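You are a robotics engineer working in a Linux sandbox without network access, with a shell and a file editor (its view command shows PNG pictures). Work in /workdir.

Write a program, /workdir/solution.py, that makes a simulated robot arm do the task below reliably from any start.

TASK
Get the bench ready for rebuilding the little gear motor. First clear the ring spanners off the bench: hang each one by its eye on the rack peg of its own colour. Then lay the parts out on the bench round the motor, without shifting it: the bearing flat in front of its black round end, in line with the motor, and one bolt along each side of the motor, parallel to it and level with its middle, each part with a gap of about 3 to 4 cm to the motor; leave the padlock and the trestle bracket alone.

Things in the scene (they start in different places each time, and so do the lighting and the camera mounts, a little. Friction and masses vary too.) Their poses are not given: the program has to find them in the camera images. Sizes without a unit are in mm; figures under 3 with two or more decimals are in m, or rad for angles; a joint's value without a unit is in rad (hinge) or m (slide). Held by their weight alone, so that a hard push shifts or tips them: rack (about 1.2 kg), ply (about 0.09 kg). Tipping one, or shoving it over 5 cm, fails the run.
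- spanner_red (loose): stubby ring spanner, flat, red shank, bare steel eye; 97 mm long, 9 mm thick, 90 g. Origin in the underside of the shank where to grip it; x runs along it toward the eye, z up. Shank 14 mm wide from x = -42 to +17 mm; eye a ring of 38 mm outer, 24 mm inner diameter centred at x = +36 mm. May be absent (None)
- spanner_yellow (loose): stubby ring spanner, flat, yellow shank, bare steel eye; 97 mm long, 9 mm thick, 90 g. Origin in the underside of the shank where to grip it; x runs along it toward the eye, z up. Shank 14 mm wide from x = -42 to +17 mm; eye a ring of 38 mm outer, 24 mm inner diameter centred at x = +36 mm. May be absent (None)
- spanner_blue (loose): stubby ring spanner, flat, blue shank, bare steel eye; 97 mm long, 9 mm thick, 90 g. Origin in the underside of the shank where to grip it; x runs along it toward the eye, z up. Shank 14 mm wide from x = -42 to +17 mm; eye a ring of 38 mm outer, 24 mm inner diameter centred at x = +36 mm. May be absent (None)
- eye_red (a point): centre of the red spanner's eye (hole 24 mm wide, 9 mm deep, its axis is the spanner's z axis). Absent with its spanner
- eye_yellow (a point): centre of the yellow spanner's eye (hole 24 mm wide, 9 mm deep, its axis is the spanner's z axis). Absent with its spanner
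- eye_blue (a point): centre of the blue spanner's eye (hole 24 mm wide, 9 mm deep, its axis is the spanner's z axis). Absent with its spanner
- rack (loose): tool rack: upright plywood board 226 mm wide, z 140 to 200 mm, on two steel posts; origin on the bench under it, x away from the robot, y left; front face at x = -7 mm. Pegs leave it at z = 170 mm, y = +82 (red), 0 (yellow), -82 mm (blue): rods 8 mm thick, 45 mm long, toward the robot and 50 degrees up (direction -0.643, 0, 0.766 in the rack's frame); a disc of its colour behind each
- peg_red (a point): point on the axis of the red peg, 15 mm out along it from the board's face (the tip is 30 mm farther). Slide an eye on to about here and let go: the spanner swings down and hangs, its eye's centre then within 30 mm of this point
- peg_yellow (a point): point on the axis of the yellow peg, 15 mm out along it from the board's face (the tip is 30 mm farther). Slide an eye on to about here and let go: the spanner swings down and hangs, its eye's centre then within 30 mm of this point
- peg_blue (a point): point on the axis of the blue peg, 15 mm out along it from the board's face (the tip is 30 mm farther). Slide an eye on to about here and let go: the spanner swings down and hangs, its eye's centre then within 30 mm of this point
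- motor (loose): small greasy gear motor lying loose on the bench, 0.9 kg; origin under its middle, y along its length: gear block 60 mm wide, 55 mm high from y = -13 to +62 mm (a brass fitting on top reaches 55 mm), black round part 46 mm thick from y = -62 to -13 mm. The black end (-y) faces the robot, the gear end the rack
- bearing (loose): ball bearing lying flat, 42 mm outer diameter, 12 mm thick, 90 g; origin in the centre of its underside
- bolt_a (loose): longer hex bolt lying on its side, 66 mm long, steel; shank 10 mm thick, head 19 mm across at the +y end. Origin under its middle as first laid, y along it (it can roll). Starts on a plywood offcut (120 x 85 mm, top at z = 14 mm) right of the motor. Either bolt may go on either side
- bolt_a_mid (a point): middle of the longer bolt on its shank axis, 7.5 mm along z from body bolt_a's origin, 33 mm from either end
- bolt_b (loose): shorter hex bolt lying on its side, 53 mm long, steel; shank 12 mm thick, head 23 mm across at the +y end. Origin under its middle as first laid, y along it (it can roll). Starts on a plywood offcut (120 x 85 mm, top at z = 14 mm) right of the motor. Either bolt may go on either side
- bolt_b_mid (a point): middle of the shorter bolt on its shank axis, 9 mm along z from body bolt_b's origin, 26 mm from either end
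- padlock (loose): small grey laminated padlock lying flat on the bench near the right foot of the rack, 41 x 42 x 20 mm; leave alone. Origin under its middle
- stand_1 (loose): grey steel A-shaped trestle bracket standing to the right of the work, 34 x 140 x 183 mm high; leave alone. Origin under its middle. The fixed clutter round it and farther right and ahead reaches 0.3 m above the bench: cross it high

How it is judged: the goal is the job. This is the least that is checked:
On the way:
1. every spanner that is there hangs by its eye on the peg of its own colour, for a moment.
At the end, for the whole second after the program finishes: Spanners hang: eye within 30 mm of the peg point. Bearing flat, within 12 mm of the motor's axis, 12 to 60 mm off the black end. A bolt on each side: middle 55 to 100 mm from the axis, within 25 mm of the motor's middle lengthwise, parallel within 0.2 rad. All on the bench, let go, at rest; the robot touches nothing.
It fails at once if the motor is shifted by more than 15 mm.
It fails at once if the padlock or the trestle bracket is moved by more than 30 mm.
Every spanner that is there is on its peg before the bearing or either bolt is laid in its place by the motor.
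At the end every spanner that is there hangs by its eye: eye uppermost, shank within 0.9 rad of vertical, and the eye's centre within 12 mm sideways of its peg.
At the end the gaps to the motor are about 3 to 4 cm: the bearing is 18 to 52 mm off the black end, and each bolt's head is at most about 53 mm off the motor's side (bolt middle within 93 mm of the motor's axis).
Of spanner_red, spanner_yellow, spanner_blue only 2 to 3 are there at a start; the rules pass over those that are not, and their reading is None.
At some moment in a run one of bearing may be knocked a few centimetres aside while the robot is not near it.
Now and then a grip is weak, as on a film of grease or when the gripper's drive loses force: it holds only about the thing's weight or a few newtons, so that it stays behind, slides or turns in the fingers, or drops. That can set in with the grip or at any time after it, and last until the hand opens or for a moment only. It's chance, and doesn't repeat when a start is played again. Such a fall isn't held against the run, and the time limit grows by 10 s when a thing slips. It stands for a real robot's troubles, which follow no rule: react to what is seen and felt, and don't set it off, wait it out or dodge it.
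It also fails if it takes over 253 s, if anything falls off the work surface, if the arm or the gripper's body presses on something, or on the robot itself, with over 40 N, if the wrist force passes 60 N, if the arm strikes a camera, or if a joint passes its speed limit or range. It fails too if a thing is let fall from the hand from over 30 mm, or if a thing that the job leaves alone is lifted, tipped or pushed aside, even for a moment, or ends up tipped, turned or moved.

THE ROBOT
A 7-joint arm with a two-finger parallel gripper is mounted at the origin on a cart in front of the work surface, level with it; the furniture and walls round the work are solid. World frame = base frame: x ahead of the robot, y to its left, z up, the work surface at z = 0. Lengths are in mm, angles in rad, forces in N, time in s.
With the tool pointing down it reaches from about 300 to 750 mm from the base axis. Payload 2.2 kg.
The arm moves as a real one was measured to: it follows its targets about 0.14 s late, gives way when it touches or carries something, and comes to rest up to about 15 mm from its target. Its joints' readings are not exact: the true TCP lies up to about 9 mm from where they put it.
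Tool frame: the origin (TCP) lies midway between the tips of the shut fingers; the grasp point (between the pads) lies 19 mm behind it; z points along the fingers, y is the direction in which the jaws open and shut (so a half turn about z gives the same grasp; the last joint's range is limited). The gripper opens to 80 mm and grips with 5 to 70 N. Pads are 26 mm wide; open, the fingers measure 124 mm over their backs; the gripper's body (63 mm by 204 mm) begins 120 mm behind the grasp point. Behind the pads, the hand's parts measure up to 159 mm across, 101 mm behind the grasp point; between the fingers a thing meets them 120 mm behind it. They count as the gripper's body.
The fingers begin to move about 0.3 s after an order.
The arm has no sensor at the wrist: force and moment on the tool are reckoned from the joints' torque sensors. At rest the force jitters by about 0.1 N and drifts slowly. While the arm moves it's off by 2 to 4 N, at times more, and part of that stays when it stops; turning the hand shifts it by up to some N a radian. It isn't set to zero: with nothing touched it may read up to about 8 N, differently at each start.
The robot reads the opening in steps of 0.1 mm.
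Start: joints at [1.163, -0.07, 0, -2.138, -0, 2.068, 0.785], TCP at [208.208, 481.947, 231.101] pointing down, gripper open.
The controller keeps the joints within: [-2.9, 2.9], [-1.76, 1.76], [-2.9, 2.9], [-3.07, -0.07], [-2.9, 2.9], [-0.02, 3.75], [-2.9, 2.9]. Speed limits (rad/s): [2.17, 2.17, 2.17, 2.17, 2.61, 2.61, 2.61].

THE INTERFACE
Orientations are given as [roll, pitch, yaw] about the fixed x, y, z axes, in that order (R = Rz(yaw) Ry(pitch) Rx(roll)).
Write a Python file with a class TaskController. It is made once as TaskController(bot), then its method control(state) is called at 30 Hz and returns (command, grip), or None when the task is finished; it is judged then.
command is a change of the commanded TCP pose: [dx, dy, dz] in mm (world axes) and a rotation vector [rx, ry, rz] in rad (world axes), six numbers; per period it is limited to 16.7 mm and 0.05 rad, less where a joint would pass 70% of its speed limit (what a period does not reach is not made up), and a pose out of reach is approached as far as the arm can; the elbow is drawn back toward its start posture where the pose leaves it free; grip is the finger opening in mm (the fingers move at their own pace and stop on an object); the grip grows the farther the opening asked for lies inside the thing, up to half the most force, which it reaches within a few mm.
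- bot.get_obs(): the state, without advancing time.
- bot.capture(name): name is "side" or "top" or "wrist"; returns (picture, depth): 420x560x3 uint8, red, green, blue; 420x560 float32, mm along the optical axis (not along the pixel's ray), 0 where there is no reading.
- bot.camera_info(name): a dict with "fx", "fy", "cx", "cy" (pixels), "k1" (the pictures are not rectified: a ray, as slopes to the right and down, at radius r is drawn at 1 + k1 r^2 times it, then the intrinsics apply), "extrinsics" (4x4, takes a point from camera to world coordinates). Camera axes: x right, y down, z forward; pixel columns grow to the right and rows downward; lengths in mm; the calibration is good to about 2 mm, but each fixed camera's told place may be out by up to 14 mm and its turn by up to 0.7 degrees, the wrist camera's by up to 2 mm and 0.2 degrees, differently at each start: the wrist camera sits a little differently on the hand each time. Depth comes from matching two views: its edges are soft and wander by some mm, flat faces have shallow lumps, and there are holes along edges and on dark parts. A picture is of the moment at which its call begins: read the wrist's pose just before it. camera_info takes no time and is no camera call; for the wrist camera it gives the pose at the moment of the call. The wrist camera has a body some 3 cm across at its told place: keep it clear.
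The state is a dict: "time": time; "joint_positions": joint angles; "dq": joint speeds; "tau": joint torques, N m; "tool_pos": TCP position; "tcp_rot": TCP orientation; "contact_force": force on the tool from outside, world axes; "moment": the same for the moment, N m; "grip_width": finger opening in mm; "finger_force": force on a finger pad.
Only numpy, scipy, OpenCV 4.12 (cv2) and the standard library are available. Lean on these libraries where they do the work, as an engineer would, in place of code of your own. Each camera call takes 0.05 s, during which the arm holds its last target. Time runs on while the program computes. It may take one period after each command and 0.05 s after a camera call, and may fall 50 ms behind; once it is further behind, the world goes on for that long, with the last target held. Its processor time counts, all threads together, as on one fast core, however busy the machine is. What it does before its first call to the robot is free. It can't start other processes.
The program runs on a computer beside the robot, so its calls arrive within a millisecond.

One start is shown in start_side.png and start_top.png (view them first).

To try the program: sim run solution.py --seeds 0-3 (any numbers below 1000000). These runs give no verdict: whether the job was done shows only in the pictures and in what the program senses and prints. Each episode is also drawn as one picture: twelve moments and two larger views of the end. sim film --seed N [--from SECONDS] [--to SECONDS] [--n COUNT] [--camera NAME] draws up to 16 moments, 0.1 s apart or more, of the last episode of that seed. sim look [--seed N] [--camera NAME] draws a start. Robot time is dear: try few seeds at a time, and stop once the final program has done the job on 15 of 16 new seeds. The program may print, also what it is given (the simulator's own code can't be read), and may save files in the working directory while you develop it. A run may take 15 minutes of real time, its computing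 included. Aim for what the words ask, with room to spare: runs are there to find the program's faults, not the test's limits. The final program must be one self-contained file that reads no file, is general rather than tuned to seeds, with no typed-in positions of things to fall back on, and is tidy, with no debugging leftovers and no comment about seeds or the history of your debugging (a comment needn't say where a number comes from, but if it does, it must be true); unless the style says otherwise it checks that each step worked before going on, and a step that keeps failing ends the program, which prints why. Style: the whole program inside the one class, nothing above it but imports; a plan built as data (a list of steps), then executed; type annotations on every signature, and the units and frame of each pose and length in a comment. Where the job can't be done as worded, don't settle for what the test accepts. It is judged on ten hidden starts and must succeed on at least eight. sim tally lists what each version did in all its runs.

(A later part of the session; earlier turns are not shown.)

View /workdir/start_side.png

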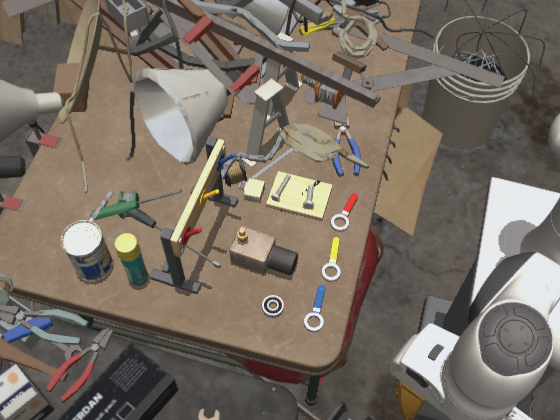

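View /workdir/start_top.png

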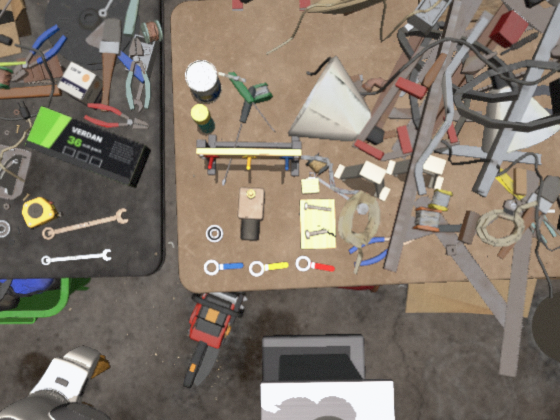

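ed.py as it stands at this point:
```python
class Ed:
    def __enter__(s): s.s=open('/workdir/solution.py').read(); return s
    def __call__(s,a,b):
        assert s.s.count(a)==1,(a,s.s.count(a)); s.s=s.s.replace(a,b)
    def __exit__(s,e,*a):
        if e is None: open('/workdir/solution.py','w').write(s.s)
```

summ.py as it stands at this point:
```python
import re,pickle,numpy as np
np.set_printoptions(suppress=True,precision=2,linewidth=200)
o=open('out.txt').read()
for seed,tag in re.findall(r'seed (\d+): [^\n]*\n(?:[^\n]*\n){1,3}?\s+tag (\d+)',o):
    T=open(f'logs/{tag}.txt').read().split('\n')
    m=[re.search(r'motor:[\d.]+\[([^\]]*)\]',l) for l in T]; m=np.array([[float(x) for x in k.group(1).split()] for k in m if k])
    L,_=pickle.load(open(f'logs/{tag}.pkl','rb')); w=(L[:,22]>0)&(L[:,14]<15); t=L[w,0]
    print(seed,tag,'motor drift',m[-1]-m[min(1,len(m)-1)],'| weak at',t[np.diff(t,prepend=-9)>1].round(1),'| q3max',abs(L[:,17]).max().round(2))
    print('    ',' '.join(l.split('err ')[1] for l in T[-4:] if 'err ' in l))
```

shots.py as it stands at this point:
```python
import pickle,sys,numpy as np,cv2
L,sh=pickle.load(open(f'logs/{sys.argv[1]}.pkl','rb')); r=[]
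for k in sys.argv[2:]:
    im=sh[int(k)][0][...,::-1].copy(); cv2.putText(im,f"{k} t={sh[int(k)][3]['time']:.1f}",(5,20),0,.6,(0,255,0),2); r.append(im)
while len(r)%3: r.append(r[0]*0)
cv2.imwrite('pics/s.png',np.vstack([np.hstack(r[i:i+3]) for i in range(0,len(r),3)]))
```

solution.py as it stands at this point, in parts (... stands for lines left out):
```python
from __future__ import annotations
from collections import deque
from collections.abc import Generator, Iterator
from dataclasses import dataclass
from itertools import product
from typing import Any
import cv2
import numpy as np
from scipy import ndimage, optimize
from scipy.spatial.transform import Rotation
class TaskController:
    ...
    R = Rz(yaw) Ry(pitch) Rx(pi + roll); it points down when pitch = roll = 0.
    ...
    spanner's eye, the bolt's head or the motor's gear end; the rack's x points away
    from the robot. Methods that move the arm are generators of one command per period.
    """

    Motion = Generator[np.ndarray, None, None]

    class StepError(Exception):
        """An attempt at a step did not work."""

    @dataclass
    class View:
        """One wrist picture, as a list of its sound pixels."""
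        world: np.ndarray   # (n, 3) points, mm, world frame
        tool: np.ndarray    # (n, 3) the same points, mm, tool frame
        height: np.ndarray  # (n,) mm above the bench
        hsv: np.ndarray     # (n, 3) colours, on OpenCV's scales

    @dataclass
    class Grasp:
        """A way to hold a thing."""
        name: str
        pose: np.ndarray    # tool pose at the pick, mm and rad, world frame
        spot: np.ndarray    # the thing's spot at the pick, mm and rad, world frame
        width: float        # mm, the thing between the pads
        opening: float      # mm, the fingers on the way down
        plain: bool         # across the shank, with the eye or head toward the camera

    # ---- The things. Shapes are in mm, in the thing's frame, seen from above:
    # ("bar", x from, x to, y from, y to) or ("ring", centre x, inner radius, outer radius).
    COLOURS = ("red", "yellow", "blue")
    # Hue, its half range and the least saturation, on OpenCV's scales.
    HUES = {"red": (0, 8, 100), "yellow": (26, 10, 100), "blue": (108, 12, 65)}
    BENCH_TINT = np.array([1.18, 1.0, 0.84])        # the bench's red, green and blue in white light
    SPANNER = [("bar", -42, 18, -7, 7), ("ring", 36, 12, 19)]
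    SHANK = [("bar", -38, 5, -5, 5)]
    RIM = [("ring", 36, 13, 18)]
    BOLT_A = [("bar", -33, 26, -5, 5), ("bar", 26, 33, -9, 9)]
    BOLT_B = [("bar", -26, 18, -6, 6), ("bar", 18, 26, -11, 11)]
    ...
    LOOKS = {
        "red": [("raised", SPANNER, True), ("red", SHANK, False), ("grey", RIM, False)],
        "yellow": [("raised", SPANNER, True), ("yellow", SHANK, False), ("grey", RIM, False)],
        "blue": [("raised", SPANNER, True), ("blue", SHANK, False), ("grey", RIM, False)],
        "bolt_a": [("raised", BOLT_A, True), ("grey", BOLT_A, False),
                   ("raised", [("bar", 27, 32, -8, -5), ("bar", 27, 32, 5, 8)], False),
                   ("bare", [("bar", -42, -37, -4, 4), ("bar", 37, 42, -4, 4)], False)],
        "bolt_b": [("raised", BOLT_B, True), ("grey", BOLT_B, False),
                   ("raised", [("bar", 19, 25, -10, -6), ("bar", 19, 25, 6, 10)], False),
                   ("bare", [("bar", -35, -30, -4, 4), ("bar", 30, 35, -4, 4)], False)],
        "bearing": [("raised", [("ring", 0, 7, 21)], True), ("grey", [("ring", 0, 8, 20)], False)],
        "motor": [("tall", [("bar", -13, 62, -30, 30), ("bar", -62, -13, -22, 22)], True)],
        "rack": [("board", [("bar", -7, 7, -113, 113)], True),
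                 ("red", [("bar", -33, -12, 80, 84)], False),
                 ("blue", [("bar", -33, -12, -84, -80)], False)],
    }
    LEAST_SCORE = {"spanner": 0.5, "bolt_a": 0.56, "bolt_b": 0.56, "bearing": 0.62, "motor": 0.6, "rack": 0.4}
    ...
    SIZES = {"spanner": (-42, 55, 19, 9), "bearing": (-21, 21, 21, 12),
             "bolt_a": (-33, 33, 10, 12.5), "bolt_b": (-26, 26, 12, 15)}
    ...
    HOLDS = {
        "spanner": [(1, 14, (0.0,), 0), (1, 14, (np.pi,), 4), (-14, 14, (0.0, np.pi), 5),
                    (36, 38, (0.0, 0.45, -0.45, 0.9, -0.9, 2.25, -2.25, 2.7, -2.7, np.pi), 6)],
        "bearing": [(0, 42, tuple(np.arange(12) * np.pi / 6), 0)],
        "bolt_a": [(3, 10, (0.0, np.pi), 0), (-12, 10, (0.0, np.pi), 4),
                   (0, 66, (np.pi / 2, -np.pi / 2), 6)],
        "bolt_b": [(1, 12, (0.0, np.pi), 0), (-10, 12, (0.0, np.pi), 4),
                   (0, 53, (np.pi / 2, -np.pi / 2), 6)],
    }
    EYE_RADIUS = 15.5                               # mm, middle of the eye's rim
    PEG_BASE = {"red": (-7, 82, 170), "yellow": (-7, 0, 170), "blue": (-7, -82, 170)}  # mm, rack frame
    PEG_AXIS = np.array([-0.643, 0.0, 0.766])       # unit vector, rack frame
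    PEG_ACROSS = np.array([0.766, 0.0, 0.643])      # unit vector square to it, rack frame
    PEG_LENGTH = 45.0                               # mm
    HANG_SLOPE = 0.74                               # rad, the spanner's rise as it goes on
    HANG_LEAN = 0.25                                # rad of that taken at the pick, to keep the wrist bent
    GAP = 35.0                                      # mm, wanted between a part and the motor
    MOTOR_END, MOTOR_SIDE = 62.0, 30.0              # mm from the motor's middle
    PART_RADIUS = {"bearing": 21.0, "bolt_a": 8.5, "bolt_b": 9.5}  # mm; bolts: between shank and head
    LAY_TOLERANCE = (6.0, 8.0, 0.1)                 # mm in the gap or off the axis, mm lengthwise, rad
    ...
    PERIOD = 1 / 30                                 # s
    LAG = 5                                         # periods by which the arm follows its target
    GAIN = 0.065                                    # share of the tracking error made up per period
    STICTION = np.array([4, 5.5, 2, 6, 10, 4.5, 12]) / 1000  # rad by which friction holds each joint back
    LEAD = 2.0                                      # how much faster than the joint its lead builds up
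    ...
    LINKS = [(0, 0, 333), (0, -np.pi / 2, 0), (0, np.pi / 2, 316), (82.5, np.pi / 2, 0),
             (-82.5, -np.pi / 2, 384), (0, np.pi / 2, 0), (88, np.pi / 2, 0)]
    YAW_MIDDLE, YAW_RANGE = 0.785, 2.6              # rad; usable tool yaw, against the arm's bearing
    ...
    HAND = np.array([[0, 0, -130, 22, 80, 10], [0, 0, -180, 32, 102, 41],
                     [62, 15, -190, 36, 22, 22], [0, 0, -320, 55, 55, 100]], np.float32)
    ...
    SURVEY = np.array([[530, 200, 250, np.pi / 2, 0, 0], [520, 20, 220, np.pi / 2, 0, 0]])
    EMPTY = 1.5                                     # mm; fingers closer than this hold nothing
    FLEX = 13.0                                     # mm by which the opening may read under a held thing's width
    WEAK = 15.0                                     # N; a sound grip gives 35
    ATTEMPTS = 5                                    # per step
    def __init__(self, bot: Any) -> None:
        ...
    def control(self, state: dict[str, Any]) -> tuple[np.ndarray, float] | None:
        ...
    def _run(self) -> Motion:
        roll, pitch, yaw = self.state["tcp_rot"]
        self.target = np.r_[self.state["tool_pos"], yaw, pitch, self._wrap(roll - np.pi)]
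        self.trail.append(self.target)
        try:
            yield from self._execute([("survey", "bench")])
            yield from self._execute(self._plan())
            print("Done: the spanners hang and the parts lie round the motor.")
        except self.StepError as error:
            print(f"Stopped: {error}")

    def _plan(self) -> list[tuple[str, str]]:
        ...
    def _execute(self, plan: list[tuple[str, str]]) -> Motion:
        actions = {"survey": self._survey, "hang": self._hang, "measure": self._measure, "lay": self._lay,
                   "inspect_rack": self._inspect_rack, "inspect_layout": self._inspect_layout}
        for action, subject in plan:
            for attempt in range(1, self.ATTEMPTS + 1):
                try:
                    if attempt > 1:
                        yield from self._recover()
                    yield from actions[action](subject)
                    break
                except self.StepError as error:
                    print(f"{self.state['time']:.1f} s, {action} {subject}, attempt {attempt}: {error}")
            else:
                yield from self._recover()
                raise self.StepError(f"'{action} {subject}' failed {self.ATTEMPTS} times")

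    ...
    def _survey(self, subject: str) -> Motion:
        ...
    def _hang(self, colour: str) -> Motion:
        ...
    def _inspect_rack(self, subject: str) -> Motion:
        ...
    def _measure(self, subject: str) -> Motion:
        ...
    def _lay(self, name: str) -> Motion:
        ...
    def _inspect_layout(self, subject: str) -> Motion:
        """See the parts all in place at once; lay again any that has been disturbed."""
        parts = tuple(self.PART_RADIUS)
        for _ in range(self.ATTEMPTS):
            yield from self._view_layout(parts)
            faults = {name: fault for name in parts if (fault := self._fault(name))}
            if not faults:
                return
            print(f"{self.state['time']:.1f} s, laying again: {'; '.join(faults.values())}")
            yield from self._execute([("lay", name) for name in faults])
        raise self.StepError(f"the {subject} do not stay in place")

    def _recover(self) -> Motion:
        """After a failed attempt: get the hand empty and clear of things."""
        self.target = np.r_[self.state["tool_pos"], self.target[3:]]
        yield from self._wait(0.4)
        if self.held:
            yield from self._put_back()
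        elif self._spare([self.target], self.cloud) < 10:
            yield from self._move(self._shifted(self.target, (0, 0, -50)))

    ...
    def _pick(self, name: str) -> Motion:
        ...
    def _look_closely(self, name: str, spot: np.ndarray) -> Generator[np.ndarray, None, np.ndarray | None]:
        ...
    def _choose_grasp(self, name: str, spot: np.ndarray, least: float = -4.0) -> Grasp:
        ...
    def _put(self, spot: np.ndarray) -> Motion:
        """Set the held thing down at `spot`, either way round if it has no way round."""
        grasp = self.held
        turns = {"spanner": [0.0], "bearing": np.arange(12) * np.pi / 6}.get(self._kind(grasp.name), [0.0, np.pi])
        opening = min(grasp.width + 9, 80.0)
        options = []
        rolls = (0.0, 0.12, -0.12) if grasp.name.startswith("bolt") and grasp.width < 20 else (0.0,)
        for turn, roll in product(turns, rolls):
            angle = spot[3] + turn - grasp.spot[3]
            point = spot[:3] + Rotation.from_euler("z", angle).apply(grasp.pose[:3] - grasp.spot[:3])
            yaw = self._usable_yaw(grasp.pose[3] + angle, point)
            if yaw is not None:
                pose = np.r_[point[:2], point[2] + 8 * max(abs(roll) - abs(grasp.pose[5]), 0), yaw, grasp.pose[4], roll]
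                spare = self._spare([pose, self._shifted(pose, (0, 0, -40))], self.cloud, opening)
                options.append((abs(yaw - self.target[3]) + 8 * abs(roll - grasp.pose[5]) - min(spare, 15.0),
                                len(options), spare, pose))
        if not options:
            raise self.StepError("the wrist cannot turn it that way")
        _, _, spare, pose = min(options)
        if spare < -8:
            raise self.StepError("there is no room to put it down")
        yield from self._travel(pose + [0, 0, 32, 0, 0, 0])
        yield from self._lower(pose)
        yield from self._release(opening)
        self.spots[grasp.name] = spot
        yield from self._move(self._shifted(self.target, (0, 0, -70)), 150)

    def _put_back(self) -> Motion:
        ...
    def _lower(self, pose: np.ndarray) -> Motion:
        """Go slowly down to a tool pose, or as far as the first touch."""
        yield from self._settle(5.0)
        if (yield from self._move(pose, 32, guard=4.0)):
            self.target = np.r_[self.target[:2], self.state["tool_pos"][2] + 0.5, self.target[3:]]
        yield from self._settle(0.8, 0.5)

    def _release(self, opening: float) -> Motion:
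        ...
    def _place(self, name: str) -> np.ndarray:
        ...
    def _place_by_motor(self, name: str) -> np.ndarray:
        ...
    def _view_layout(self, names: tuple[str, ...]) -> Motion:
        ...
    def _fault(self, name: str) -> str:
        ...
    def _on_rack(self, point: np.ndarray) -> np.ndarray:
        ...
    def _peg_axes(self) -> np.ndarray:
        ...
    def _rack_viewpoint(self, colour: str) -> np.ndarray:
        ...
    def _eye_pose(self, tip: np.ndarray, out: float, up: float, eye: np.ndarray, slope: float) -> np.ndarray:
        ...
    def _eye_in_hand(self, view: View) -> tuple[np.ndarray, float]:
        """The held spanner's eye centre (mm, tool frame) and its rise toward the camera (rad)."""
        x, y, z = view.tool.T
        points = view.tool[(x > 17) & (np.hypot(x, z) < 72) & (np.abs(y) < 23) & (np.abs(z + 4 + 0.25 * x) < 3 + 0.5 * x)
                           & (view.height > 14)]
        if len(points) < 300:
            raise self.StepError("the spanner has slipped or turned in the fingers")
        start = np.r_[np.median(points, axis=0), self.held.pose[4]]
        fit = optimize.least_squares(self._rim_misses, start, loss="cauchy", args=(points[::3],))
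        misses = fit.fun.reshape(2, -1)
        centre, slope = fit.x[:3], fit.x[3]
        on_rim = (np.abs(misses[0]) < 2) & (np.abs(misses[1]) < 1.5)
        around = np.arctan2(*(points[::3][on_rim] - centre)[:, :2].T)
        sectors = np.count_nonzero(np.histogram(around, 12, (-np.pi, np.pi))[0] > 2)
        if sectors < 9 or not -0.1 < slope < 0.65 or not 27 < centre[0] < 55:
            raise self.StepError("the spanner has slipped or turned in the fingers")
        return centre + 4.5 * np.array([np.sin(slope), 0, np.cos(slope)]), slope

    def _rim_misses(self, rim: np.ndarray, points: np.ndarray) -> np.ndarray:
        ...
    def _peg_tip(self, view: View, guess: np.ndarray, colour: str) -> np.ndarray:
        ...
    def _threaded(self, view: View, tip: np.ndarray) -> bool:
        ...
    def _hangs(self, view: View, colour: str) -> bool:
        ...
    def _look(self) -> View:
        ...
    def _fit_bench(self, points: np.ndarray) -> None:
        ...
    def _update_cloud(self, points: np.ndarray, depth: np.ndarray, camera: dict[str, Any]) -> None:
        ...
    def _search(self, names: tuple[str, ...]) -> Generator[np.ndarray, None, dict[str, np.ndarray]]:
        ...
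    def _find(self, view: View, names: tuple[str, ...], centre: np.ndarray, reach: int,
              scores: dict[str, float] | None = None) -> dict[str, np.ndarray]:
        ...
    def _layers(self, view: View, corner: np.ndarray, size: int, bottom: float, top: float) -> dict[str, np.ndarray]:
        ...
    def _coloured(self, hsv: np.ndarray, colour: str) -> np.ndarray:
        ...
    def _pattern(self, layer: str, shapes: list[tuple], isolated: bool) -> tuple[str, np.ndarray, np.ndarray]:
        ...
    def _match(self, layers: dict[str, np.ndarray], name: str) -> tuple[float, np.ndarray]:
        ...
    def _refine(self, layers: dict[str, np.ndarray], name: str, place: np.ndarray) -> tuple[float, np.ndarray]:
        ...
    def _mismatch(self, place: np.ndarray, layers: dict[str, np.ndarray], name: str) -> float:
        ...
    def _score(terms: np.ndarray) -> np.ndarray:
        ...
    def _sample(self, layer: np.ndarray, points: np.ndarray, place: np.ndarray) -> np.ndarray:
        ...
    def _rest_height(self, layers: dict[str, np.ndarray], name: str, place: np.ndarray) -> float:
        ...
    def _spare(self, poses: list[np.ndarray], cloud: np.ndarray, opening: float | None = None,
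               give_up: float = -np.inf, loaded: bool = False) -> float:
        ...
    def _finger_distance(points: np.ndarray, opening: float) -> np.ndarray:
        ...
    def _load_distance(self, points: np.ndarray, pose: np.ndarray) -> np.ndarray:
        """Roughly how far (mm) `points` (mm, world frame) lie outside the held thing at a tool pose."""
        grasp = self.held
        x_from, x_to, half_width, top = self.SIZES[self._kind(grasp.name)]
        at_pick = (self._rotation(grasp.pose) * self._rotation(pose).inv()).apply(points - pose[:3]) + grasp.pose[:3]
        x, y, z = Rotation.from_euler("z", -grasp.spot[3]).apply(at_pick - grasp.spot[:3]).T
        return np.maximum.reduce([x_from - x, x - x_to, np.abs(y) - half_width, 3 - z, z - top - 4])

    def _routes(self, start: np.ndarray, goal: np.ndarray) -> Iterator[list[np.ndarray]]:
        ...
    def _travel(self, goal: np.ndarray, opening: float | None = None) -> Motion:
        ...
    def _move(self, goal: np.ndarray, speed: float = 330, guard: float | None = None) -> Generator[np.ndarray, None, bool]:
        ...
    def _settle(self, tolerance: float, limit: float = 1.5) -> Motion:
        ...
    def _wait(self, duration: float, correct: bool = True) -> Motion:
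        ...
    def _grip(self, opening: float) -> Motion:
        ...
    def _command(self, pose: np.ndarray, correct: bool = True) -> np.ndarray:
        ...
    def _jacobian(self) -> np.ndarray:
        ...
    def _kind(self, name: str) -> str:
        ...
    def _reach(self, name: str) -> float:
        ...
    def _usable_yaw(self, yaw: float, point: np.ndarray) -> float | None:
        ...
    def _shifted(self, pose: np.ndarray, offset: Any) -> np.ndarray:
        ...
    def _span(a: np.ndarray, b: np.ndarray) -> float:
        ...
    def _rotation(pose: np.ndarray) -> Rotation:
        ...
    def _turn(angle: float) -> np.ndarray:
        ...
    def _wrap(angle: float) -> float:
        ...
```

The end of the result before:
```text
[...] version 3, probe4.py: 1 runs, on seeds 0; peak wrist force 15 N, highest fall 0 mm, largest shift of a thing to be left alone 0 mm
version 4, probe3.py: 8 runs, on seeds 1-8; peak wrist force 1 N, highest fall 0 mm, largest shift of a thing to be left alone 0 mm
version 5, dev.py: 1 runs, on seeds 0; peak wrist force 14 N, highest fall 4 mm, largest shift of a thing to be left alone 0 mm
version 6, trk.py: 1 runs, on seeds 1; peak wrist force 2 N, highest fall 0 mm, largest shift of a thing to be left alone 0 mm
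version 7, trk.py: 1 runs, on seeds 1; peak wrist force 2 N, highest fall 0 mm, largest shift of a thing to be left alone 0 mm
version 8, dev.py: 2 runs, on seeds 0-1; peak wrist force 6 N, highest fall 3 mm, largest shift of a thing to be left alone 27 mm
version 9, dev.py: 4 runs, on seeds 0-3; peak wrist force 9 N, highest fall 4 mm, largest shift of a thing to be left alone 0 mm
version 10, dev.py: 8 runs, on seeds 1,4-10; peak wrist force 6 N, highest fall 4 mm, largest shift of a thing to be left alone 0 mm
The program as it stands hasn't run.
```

```bash
cd /workdir; python3 - <<'E'
from ed import Ed
with Ed() as rep:
    rep('''        """An attempt at a step did not work."""
''','''        """An attempt at a step did not work."""

    class GiveUp(Exception):
        """A step kept failing, which ends the program."""
''')
    rep('''        except self.StepError as error:
            print(f"Stopped: {error}")''','''        except (self.GiveUp, self.StepError) as error:
            print(f"Stopped: {error}")''')
    rep('''        for action, subject in plan:
''','''        for action, subject in plan:
            reason = ""
''')
    rep('''                    print(f"{self.state['time']:.1f} s, {action} {subject}, attempt {attempt}: {error}")''','''                    reason = str(error)
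                    print(f"{self.state['time']:.1f} s, {action} {subject}, attempt {attempt}: {reason}")''')
    rep('''raise self.StepError(f"'{action} {subject}' failed {self.ATTEMPTS} times")''','''raise self.GiveUp(f"'{action} {subject}' failed {self.ATTEMPTS} times, lastly because {reason}")''')
    rep('''raise self.StepError(f"the {subject} do not stay in place")''','''raise self.GiveUp(f"the {subject} do not stay in place")''')
    rep('''        self.target = np.r_[self.state["tool_pos"], self.target[3:]]
        yield from self._wait(0.4)
        if self.held:
            yield from self._put_back()''','''        yield from self._wait(0.3, correct=False)
        yield from self._move(np.r_[self.state["tool_pos"], self.target[3:]])
        if self.held:
            # Once it has been carried off, it may have swung any way round in the fingers.
            self.held.dangling = self.state["tool_pos"][2] > self.held.pose[2] + 50
            yield from self._put_back()''')
    rep('''            self.target = np.r_[self.target[:2], self.state["tool_pos"][2] + 0.5, self.target[3:]]
''','''            yield self._command(np.r_[self.target[:2], self.state["tool_pos"][2] + 0.5, self.target[3:]])
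''')
    rep('''toward the camera
''','''toward the camera
        dangling: bool = False  # how it lies in the fingers is no longer known
''') if rep.s.count("toward the camera\n")==1 else print("check")
    rep("yield from self._travel(pose + [0, 0, 32, 0, 0, 0])","yield from self._travel(pose + [0, 0, 65 if grasp.dangling else 32, 0, 0, 0])")
    rep('''        at_pick = (''','''        if grasp.dangling:
            return np.linalg.norm(points - pose[:3], axis=1) - x_to
        at_pick = (''')
E
cat > drop_tail.py <<'E'

_T3=TaskController
class TaskController(_T3):
    SPEC={'57036':[('yellow',4.6),('bolt_a',3.0)],'25181':[('red',5.8),('bearing',2.0)],
          '22543':[('blue',4.6),('bolt_b',2.3)],'54634':[('red',3.0),('bolt_a',4.3)]}
    t0=None; until=-1; spec=None
    def control(s,st):
        r=super().control(st); t=st['time']
        if s.spec is None: s.spec=dict(s.SPEC.get(s.tag,[]))
        if s.held is None: s.t0=None
        elif s.t0 is None: s.t0=t
        elif s.held.name in s.spec and t-s.t0>s.spec[s.held.name]-.3:
            del s.spec[s.held.name]; s.until=t+.35; s.w=s.held.width+4; print('  DROP',s.held.name,round(t,1),st['tool_pos']); s.say('DROP')
        return (r[0],s.w) if r and t<s.until else r
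E
cat solution.py dev_tail.py drop_tail.py > drop.py; sim run drop.py --seeds 5-8 | tee out.txt; python3 summ.py
```

```text
seed 5: ran (78.1 s, 6.78 s of it while the program computed)
  peaks (forces smoothed over 0.04 s; joint_speed as a share of its limit): {'wrist_N': 4.11, 'joint_speed': 0.69}
  printed:
    tag 57036
      DROP yellow 15.5 [581.25 157.24 178.8 ]
    16.4 s, hang yellow, attempt 1: it slipped out of the fingers
    30.9 s, hang yellow, attempt 2: the fingers closed to 0.5 mm, not 38 mm
    45.4 s, hang yellow, attempt 3: the fingers closed to 0.5 mm, not 38 mm
    60.5 s, hang yellow, attempt 4: the fingers closed to 0.5 mm, not 38 mm
    75.8 s, hang yellow, attempt 5: the fingers closed to 0.5 mm, not 38 mm
    Stopped: 'hang yellow' failed 5 times, lastly because the fingers closed to 0.5 mm, not 38 mm
seed 6: stopped at 145.13 s: the program stopped with an error, or used up its computing time (145.13 s, 4.07 s of it while the program computed)
  peaks (forces smoothed over 0.04 s; joint_speed as a share of its limit): {'wrist_N': 2.26, 'joint_speed': 0.72}
  printed:
    Traceback (most recent call last):
      File "/workdir/drop.py", line 1007, in control
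        r=super().control(st); t=st['time']
      File "/workdir/drop.py", line 977, in control
        if r is None or len(s.log)%900==0: pickle.dump((np.array(s.log),s.shots),open(f'logs/{s.tag}.pkl','wb'))
                                           ~~~~~~~~~~~^^^^^^^^^^^^^^^^^^^^^^^^^^^^^^^^^^^^^^^^^^^^^^^^^^^^^^^^^^
    OSError: [Errno 27] File too large
    tag 25181
      DROP red 16.8 [609.13 248.38 196.74]
    17.7 s, hang red, attempt 1: it slipped out of the fingers
    29.4 s, hang red, attempt 2: it slipped out of the fingers
      DROP bearing 96.0 [440.43 286.82  38.67]
    97.2 s, lay bearing, attempt 1: it slipped out of the fingers
    Done: the spanners hang and the parts lie round the motor.
seed 7: ran (145.76 s, 5.33 s of it while the program computed)
  peaks (forces smoothed over 0.04 s; joint_speed as a share of its limit): {'wrist_N': 3.76, 'joint_speed': 0.72}
  printed:
    tag 22543
      DROP blue 49.8 [571.95 104.24 177.38]
    50.7 s, hang blue, attempt 1: it slipped out of the fingers
      DROP bolt_b 126.2 [506.08  41.1   45.14]
    127.1 s, lay bolt_b, attempt 1: it slipped out of the fingers
    Done: the spanners hang and the parts lie round the motor.
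seed 8: stopped at 38.54 s: the force at the wrist passed 60 N (38.54 s, 3.75 s of it while the program computed)
  peaks (forces smoothed over 0.04 s; joint_speed as a share of its limit): {'wrist_N': 61.1, 'joint_speed': 0.73}
  printed:
    tag 54634
      DROP red 16.0 [557.71 264.27 169.37]
    16.9 s, hang red, attempt 1: it slipped out of the fingers
seed 5 drawn, picture: /workdir/pics/film_39_5.png
seed 6 drawn, picture: /workdir/pics/film_39_6.png
seed 7 drawn, picture: /workdir/pics/film_39_7.png
seed 8 drawn, picture: /workdir/pics/film_39_8.png
4 run
5 57036 motor drift [0. 0. 0. 0.] | weak at [15.9] | q3max 0.42
     
7 22543 motor drift [ 0.1   0.22 -0.01  0.  ] | weak at [ 50.1 126.6] | q3max 0.46
     bearing [ 0.71 -3.22  0.03] -0.04 bolt_a [-1.46 -0.2  -0.01] -0.02 bolt_b [-0.3  -0.73  0.  ] -0.02
8 54634 motor drift [0. 0. 0. 0.] | weak at [16.3] | q3max 0.42
```

```bash
cd /workdir; echo 5; sed -n '/DROP/,$p' logs/57036.txt | head -24; echo 8; sed -n '/DROP/,$p' logs/54634.txt; echo 6;  sed -n '/DROP/,$p' logs/25181.txt | head -40; python3 shots.py 57036 5 6 7 8 9 10; sim film --seed 8 --from 26 --to 38.5 --n 16 --camera side; du -sh logs
```

View /workdir/pics/s.png

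View /workdir/pics/film_39_8.png

```text
5
15.5 [3] DROP
16.4 [3] RECOVER [584.58 158.3  176.55] 1.41
16.8 [3] grasp yellow [444.98 125.13   4.77   1.59   0.25   0.  ] 32.0 True
19.1 [4] find ('yellow',)
20.6 [5] find ('yellow',) yellow:0.54[708.04 159.31  17.35   3.1 ]
22.2 [6] find ('yellow',) yellow:0.74[706.58 161.41  15.89  -3.12]
22.2 [6] grasp yellow [670.59 160.51  23.33   3.17   0.5    0.  ] 56.0 False
25.2 [7] find ('yellow',) yellow:0.56[704.06 162.89  15.64  -3.14]
25.2 [7] grasp yellow [668.06 162.84  23.07   3.14   0.5    0.  ] 56.0 False
28.7 [7] lowered [1.82 1.32 0.42] 
29.8 [7] grip 0.0 0.5 0.0
30.9 [7] grip 56.0 55.95 0.0
30.9 [7] RECOVER [673.   165.05  23.34] 55.95
35.2 [8] find ('yellow',) yellow:0.60[707.49 160.51  16.75   3.14]
36.7 [9] find ('yellow',) yellow:0.73[706.43 162.04  15.89  -3.13]
36.7 [9] grasp yellow [670.43 161.46  23.32   3.16   0.5    0.  ] 56.0 False
39.7 [10] find ('yellow',) yellow:0.55[703.53 163.74  15.38  -3.11]
39.7 [10] grasp yellow [667.54 162.75  22.81   3.17   0.5    0.  ] 56.0 False
43.2 [10] lowered [1.93 0.45 0.48] 
44.3 [10] grip 0.0 0.5 0.0
45.4 [10] grip 56.0 55.95 0.0
45.4 [10] RECOVER [671.97 164.01  23.11] 55.95
50.6 [11] find ('yellow',) yellow:0.62[707.41 160.43  16.85   3.12]
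52.0 [12] find ('yellow',) yellow:0.74[706.14 162.24  16.    -3.1 ]
8
16.0 [3] DROP
16.9 [3] RECOVER [568.33 262.75 179.5 ] 1.41
17.3 [3] grasp red [432.39 237.84   6.08   1.47   0.25   0.  ] 32.0 True
19.5 [4] find ('red',)
20.9 [5] find ('red',) red:0.79[595.18 235.88   2.75  -0.37]
20.9 [5] grasp red [596.12 235.52  12.09  -0.37  -0.5   -0.12] 32.0 False
23.8 [6] find ('red',) red:0.81[592.95 240.27   2.52  -0.36]
23.8 [6] grasp red [593.89 239.92  11.87  -0.36  -0.5   -0.12] 32.0 False
26.8 [6] lowered [ 0.41 -0.22 -0.06] 
27.5 [6] grip 0.0 7.98 34.97
32.9 [6] lowered [-0.05  0.23  0.74] 
33.5 [6] grip 23 23.03 0.0
34.2 [6] grasp red [433.55 235.52   5.23   1.46   0.25   0.  ] 32.0 True
35.6 [7] find ('red',) red:0.66[433.81 234.1    1.17   1.49]
35.6 [7] grasp red [433.88 235.1    5.59   1.49   0.25   0.  ] 32.0 True
6
16.8 [4] DROP
17.1 [5] eye [38.14  0.12 -9.3 ] 0.24
17.7 [5] RECOVER [613.61 245.91 193.62] 1.41
19.0 [6] grasp red [430.72 129.67   7.18   1.71   0.25   0.  ] 32.0 True
21.5 [7] find ('red',)
23.1 [8] find ('red',) red:0.85[628.49 264.     4.22   2.63]
23.1 [8] grasp red [627.61 264.49   8.63   2.63   0.25   0.  ] 32.0 True
24.9 [9] find ('red',) red:0.86[627.76 266.62   4.35   2.64]
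24.9 [9] grasp red [626.88 267.09   8.77   2.64   0.25   0.  ] 32.0 True
28.3 [9] lowered [ 0.31  0.3  -0.12] 
29.0 [9] grip 0.0 10.6 35.0
29.4 [9] RECOVER [624.07 276.22  20.29] 1.01
30.0 [9] grasp red [626.88 267.09   8.77   2.64   0.25   0.  ] 32.0 True
31.1 [10] find ('red',) red:0.85[624.76 271.85   4.34   2.6 ]
31.1 [10] grasp red [623.9  272.37   8.76   2.6    0.25   0.  ] 32.0 True
34.6 [10] lowered [0.17 0.45 0.01] 
35.4 [10] grip 0.0 5.35 35.0
36.1 [11] eye [37.43  0.84 -8.5 ] 0.24
41.8 [12] eye [37.25  0.14 -8.53] 0.23
41.8 [12] tip [648.17 247.67 213.04] [-3.36  0.91  3.55] [ 0.54  0.04 -0.11 -2.32 -0.6   2.76  1.77]
43.8 [13] eye [37.14  0.18 -8.53] 0.23
45.3 [14] threaded True [ 1.84  0.48 -0.62]
46.3 [14] grip 36 35.96 0.0
47.9 [15] grasp yellow [430.88   5.6    7.15   1.68   0.25   0.  ] 32.0 True
50.3 [16] find ('yellow',) yellow:0.85[428.1    7.1    2.52   1.69]
50.3 [16] grasp yellow [427.98   8.09   6.93   1.69   0.25   0.  ] 32.0 True
53.6 [16] lowered [-0.13  0.09  0.38] 
54.4 [16] grip 0.0 4.95 35.0
55.1 [17] eye [37.71 -0.47 -8.45] 0.24
58.8 [18] eye [37.58 -0.02 -8.46] 0.24
58.8 [18] tip [646.08 164.91 212.7 ] [-3.67  0.13  3.22] [ 0.11 -0.04  0.17 -2.45 -0.52  2.86  1.56]
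60.8 [19] eye [37.52  0.13 -8.39] 0.24
62.3 [20] threaded True [ 1.45  1.63 -0.85]
63.3 [20] grip 36 35.96 0.0
64.9 [21] grasp blue [442.77 232.22   7.05   1.54   0.25   0.  ] 32.0 True
67.1 [22] find ('blue',) blue:0.86[440.06 233.54   2.99   1.55]
67.1 [22] grasp blue [440.09 234.54   7.41   1.55   0.25   0.  ] 32.0 True
71.6 [22] lowered [-0.36 -0.63 -0.01] 
72.4 [22] grip 0.0 5.66 35.0
73.0 [23] eye [38.01 -0.21 -9.03] 0.24
picture: /workdir/pics/part_2_8.png
493M	logs
```

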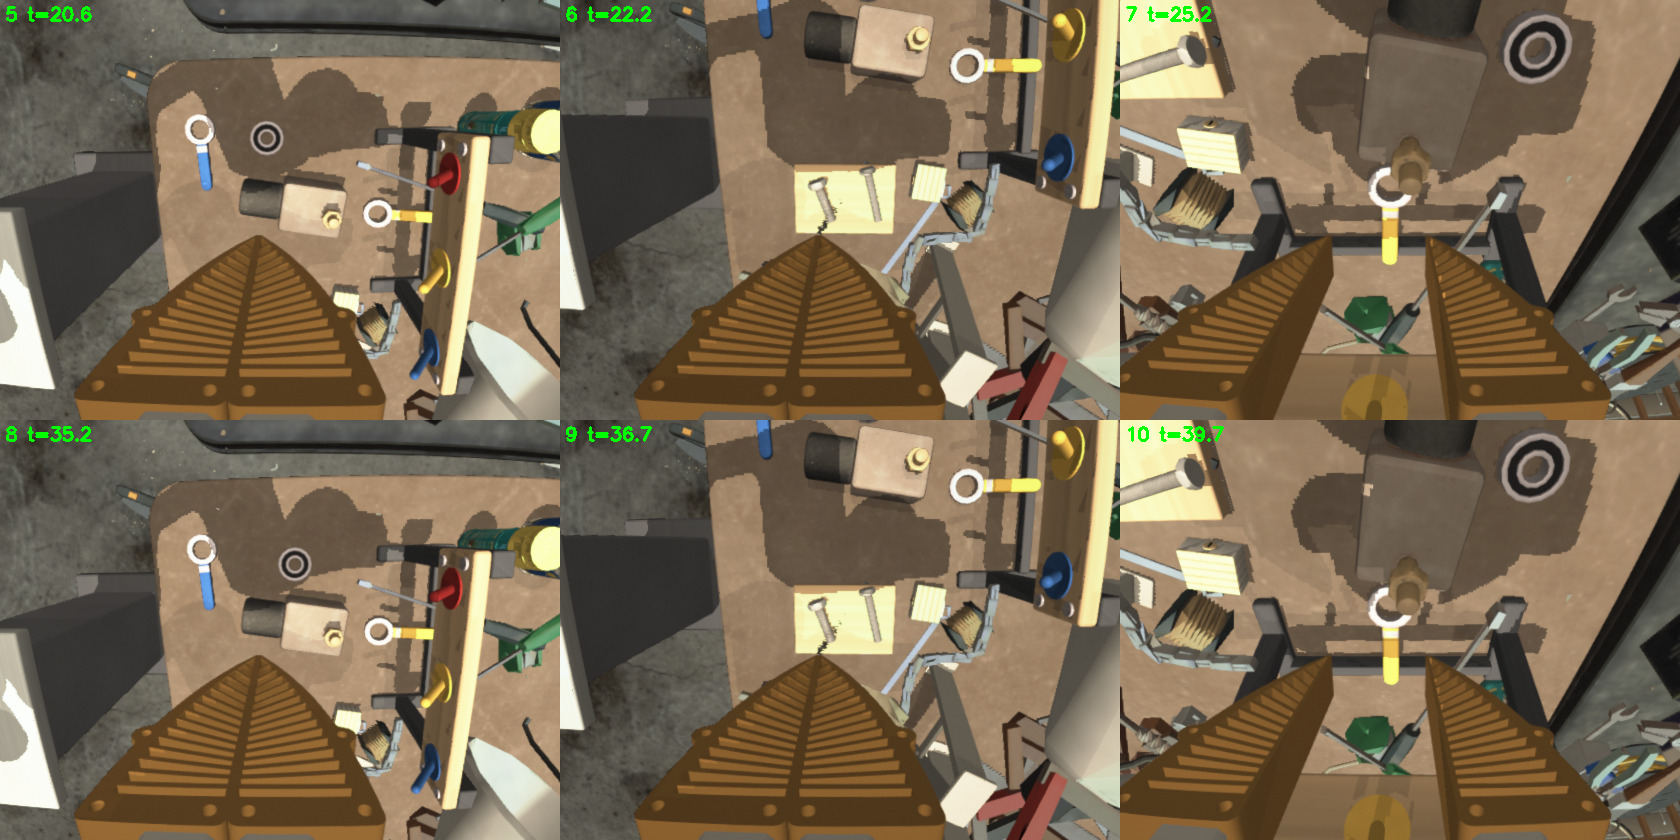

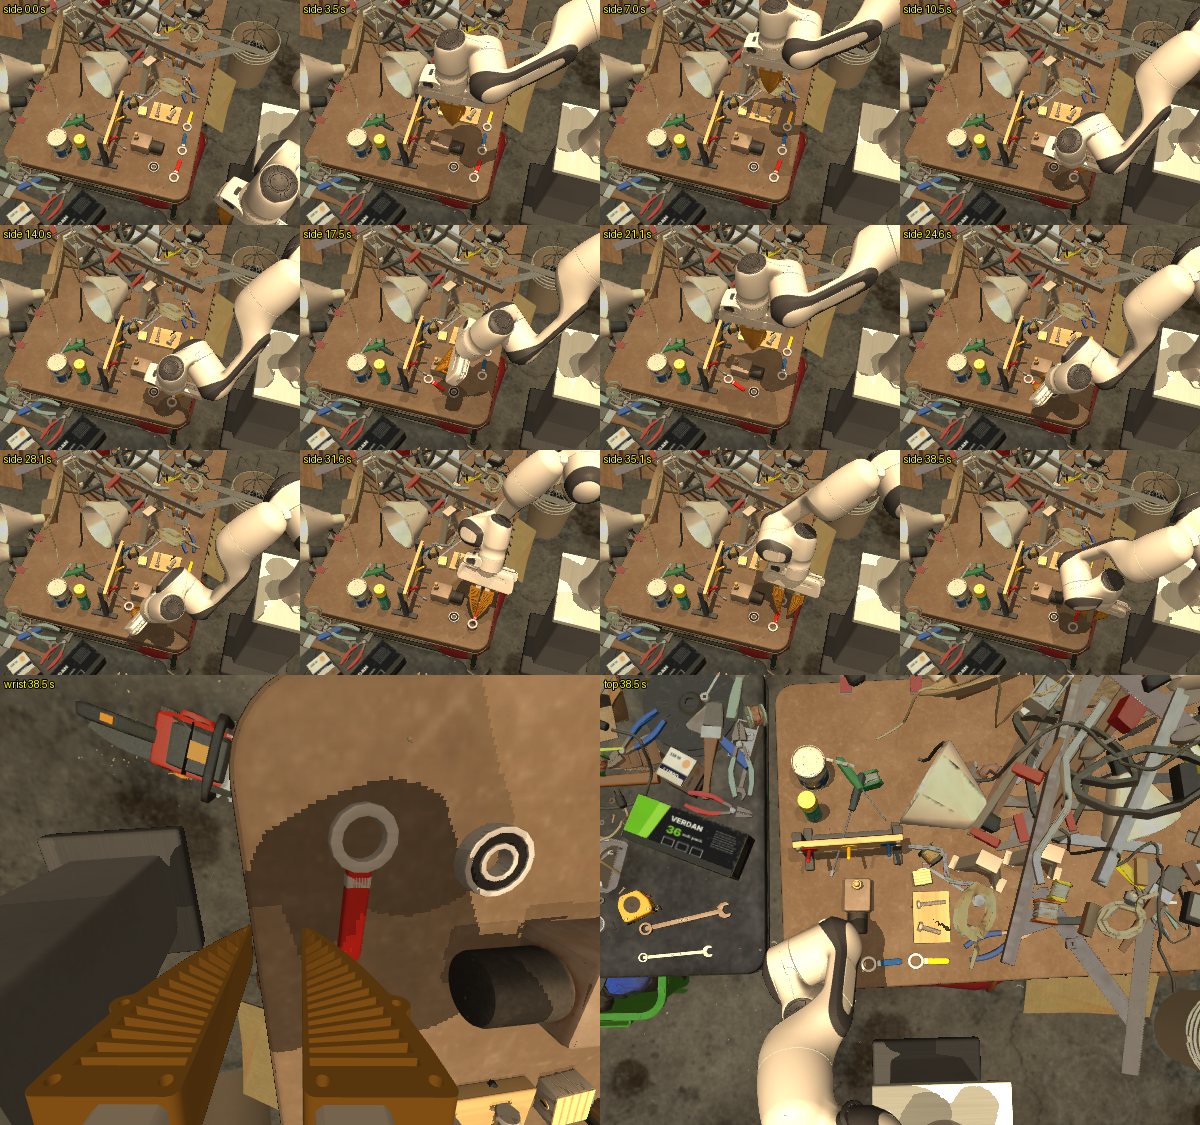

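```bash
cd /workdir; cat > a4.py <<'E'
import pickle,numpy as np
from scipy.spatial.transform import Rotation as Rot
np.set_printoptions(suppress=True,precision=2,linewidth=200)
def bend(pose):
    axis=Rot.from_euler('xyz',[np.pi+pose[5],pose[4],pose[3]]).apply([0,0,1])
    w=pose[:3]-312*axis; out=np.r_[w[:2],0]/np.hypot(*w[:2])
    tilt=np.arctan2(axis@out,-axis[2])
    r,z=np.hypot(*w[:2])-88*np.cos(tilt),w[2]-88*np.sin(tilt)-333
    d=np.hypot(r,z); a=np.arccos(np.clip((d*d+392.8**2-326.6**2)/(2*d*392.8),-1,1))
    return np.arctan2(r,-z)-a-0.212-tilt, np.cross(out,axis)[2]
for tag,t0,t1,n in (('54634',10,32,22),('57036',22,33,30)):
    L,_=pickle.load(open(f'logs/{tag}.pkl','rb'))
    for l in L[(L[:,0]>t0)&(L[:,0]<t1)][::n]: print(round(l[0],1),l[4:10],np.array(bend(l[4:10])),'pi-q6',round(np.pi-l[20],2),l[15:22],(l[1:4]-l[4:7]).round(0))
    print()
E
python3 a4.py
```

```text
10.0 [433.39 248.18  46.78   1.47   0.25   0.  ] [ 0.83 -0.18] pi-q6 0.85 [ 0.61  0.28 -0.   -2.19 -0.25  2.29  0.1 ] [ 4.  2. -4.]
10.8 [433.34 247.68  44.8    1.47   0.25   0.  ] [ 0.82 -0.18] pi-q6 0.85 [ 0.62  0.26 -0.02 -2.21 -0.25  2.29  0.1 ] [1. 0. 2.]
11.5 [432.89 243.01  26.43   1.47   0.25   0.  ] [ 0.77 -0.19] pi-q6 0.81 [ 0.63  0.27 -0.03 -2.25 -0.25  2.33  0.1 ] [-2. -3.  8.]
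12.2 [432.44 238.34   8.06   1.47   0.25   0.  ] [ 0.73 -0.19] pi-q6 0.75 [ 0.63  0.32 -0.04 -2.25 -0.26  2.39  0.11] [-1. -0.  2.]
13.0 [432.39 237.84   6.08   1.47   0.25   0.  ] [ 0.72 -0.19] pi-q6 0.74 [ 0.64  0.33 -0.05 -2.25 -0.26  2.4   0.11] [-0. -0. -0.]
13.7 [433.04 244.62  32.75   1.47   0.25   0.  ] [ 0.79 -0.18] pi-q6 0.76 [ 0.66  0.32 -0.06 -2.23 -0.26  2.38  0.11] [  6.   3. -15.]
14.5 [451.21 247.27  52.02   1.29   0.15   0.  ] [ 0.79 -0.1 ] pi-q6 0.8 [ 0.65  0.27 -0.08 -2.22 -0.17  2.34  0.12] [-7. -1. -9.]
15.2 [514.57 256.13 117.67   0.63  -0.19   0.  ] [0.55 0.03] pi-q6 0.62 [ 0.56  0.14 -0.1  -2.27  0.07  2.52  0.42] [ -8.  -2. -15.]
15.9 [566.77 263.42 171.77   0.08  -0.47   0.  ] [ 0.3 -0.2] pi-q6 0.35 [ 0.56  0.03 -0.1  -2.37 -0.38  2.79  1.43] [-12.  -0.  -6.]
16.7 [571.1  264.03 176.25   0.04  -0.49   0.  ] [ 0.3  -0.23] pi-q6 0.36 [ 0.55  0.03 -0.09 -2.34 -0.55  2.78  1.69] [-4. -2.  3.]
17.4 [568.85 263.27 177.36   0.04  -0.49   0.  ] [ 0.3  -0.23] pi-q6 0.37 [ 0.54  0.04 -0.08 -2.33 -0.56  2.78  1.69] [0. 1. 0.]
18.1 [514.7  245.53 139.68   0.6   -0.3    0.  ] [0.42 0.06] pi-q6 0.36 [ 0.51  0.03 -0.07 -2.4  -0.02  2.78  0.82] [24.  6.  6.]
18.9 [442.18 221.77  89.23   1.35  -0.04   0.  ] [0.65 0.03] pi-q6 0.64 [ 0.51  0.01 -0.07 -2.44  0.1   2.5  -0.1 ] [ 5.  2. 10.]
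19.7 [434.75 217.16  88.34   1.48   0.     0.  ] [ 0.68 -0.  ] pi-q6 0.66 [ 0.51  0.03 -0.04 -2.45  0.    2.48 -0.23] [-5.  2. -7.]
20.5 [520.82 201.65 234.41   1.56   0.     0.  ] [ 1.1 -0. ] pi-q6 1.03 [ 0.46  0.   -0.08 -2.1   0.    2.11 -0.38] [-14.   1. -20.]
21.5 [530.57 201.93 243.6    1.5   -0.02   0.  ] [1.12 0.02] pi-q6 1.14 [ 0.44  0.05 -0.08 -1.95  0.    2.   -0.41] [ 1. -3.  2.]
22.2 [536.23 221.07 180.1    0.82  -0.19   0.  ] [0.72 0.09] pi-q6 0.83 [ 0.42  0.05 -0.07 -2.13  0.12  2.31  0.07] [ 8.  1. 12.]
22.9 [543.33 245.09 100.39  -0.03  -0.41   0.  ] [ 0.22 -0.21] pi-q6 0.33 [ 0.43  0.05 -0.01 -2.44 -0.28  2.81  1.25] [-12. -12.  23.]
23.7 [546.19 254.76  68.33  -0.37  -0.5    0.  ] [ 0.23 -0.41] pi-q6 0.4 [ 0.64  0.22 -0.14 -2.32 -0.87  2.74  2.36] [-7. -1.  6.]
24.6 [576.98 251.7   48.47  -0.36  -0.5   -0.12] [ 0.38 -0.47] pi-q6 0.55 [ 0.69  0.36 -0.15 -2.16 -0.85  2.59  2.44] [-6. -2.  9.]
25.3 [580.63 249.16  40.56  -0.36  -0.5   -0.12] [ 0.36 -0.47] pi-q6 0.57 [ 0.69  0.43 -0.17 -2.09 -0.82  2.57  2.42] [ 4. -2.  3.]
26.0 [589.5  242.97  21.36  -0.36  -0.5   -0.12] [ 0.32 -0.46] pi-q6 0.52 [ 0.71  0.46 -0.2  -2.09 -0.82  2.62  2.42] [-3. -1.  3.]
26.8 [593.89 239.92  11.87  -0.36  -0.5   -0.12] [ 0.3  -0.46] pi-q6 0.49 [ 0.72  0.51 -0.23 -2.07 -0.82  2.65  2.42] [ 0. -0.  0.]
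27.5 [593.89 239.92  11.87  -0.36  -0.5   -0.12] [ 0.3  -0.46] pi-q6 0.49 [ 0.74  0.51 -0.25 -2.07 -0.81  2.65  2.42] [1. 0. 1.]
28.2 [582.61 247.77  39.56  -0.36  -0.5   -0.12] [ 0.36 -0.46] pi-q6 0.54 [ 0.78  0.46 -0.25 -2.08 -0.77  2.61  2.4 ] [ 4.  7. -5.]
29.0 [548.07 245.25  42.86   0.06  -0.5   -0.09] [-0.01 -0.32] pi-q6 0.31 [ 0.77  0.35 -0.31 -2.25 -0.98  2.83  2.3 ] [18.  2. -2.]
29.7 [470.58 239.61  42.86   1.    -0.5   -0.03] [-0.15  0.28] pi-q6 -0.15 [ 0.4   0.26 -0.16 -2.36 -1.95  3.29  2.43] [17. -4. -2.]
30.4 [432.84 236.85  42.86   1.46  -0.5    0.  ] [0.18 0.45] pi-q6 -0.52 [-0.14  0.42  0.25 -2.17 -2.35  3.66  2.01] [ 9. -4.  5.]
31.2 [432.84 236.85  42.86   1.46  -0.5    0.  ] [0.18 0.45] pi-q6 -0.58 [-0.15  0.5   0.29 -2.08 -2.47  3.72  1.99] [ 2.  4. -1.]
31.9 [432.84 236.85  29.97   1.46  -0.5    0.  ] [0.15 0.45] pi-q6 -0.57 [-0.18  0.52  0.31 -2.08 -2.47  3.71  1.99] [-1.  3.  5.]

22.0 [520.    20.   220.     1.57   0.     0.  ] [ 1.04 -0.  ] pi-q6 1.05 [ 0.18 -0.08 -0.14 -2.18 -0.01  2.1  -0.74] [-3. -2.  0.]
23.7 [571.57  74.64 172.69   2.19   0.2    0.  ] [ 0.84 -0.18] pi-q6 0.9 [ 0.2   0.03 -0.03 -2.16 -0.18  2.24 -0.98] [-17. -15.  11.]
24.7 [649.67 157.38 101.04   3.14   0.49   0.  ] [ 0.11 -0.14] pi-q6 0.23 [ 0.24  0.26 -0.03 -2.24 -0.6   2.91 -1.5 ] [-6. -9.  4.]
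26.1 [647.93 162.82  59.93   3.14   0.5    0.  ] [ 0.   -0.15] pi-q6 0.06 [ 0.39  0.37 -0.19 -2.24 -0.64  3.08 -1.5 ] [0. 1. 6.]
27.1 [656.49 162.83  44.26   3.14   0.5    0.  ] [-0.02 -0.15] pi-q6 0.03 [ 0.44  0.42 -0.25 -2.22 -0.59  3.11 -1.51] [-3. -3.  5.]
28.1 [667.92 162.84  23.34   3.14   0.5    0.  ] [-0.04 -0.14] pi-q6 -0.01 [ 0.47  0.52 -0.27 -2.17 -0.48  3.15 -1.6 ] [-0.  0.  1.]
29.1 [668.06 162.84  23.07   3.14   0.5    0.  ] [-0.04 -0.14] pi-q6 -0.02 [ 0.5   0.53 -0.29 -2.16 -0.39  3.16 -1.68] [3. 1. 0.]
30.1 [668.06 162.84  23.07   3.14   0.5    0.  ] [-0.04 -0.14] pi-q6 -0.02 [ 0.52  0.53 -0.3  -2.16 -0.31  3.16 -1.74] [4. 2. 0.]
31.1 [668.06 162.84  23.07   3.14   0.5    0.  ] [-0.04 -0.14] pi-q6 -0.02 [ 0.54  0.54 -0.3  -2.16 -0.25  3.16 -1.79] [5. 2. 0.]
32.1 [649.25 165.12  79.95   3.14   0.5    0.  ] [ 0.05 -0.15] pi-q6 0.04 [ 0.64  0.4  -0.38 -2.24 -0.23  3.1  -1.81] [  6.   5. -11.]
```

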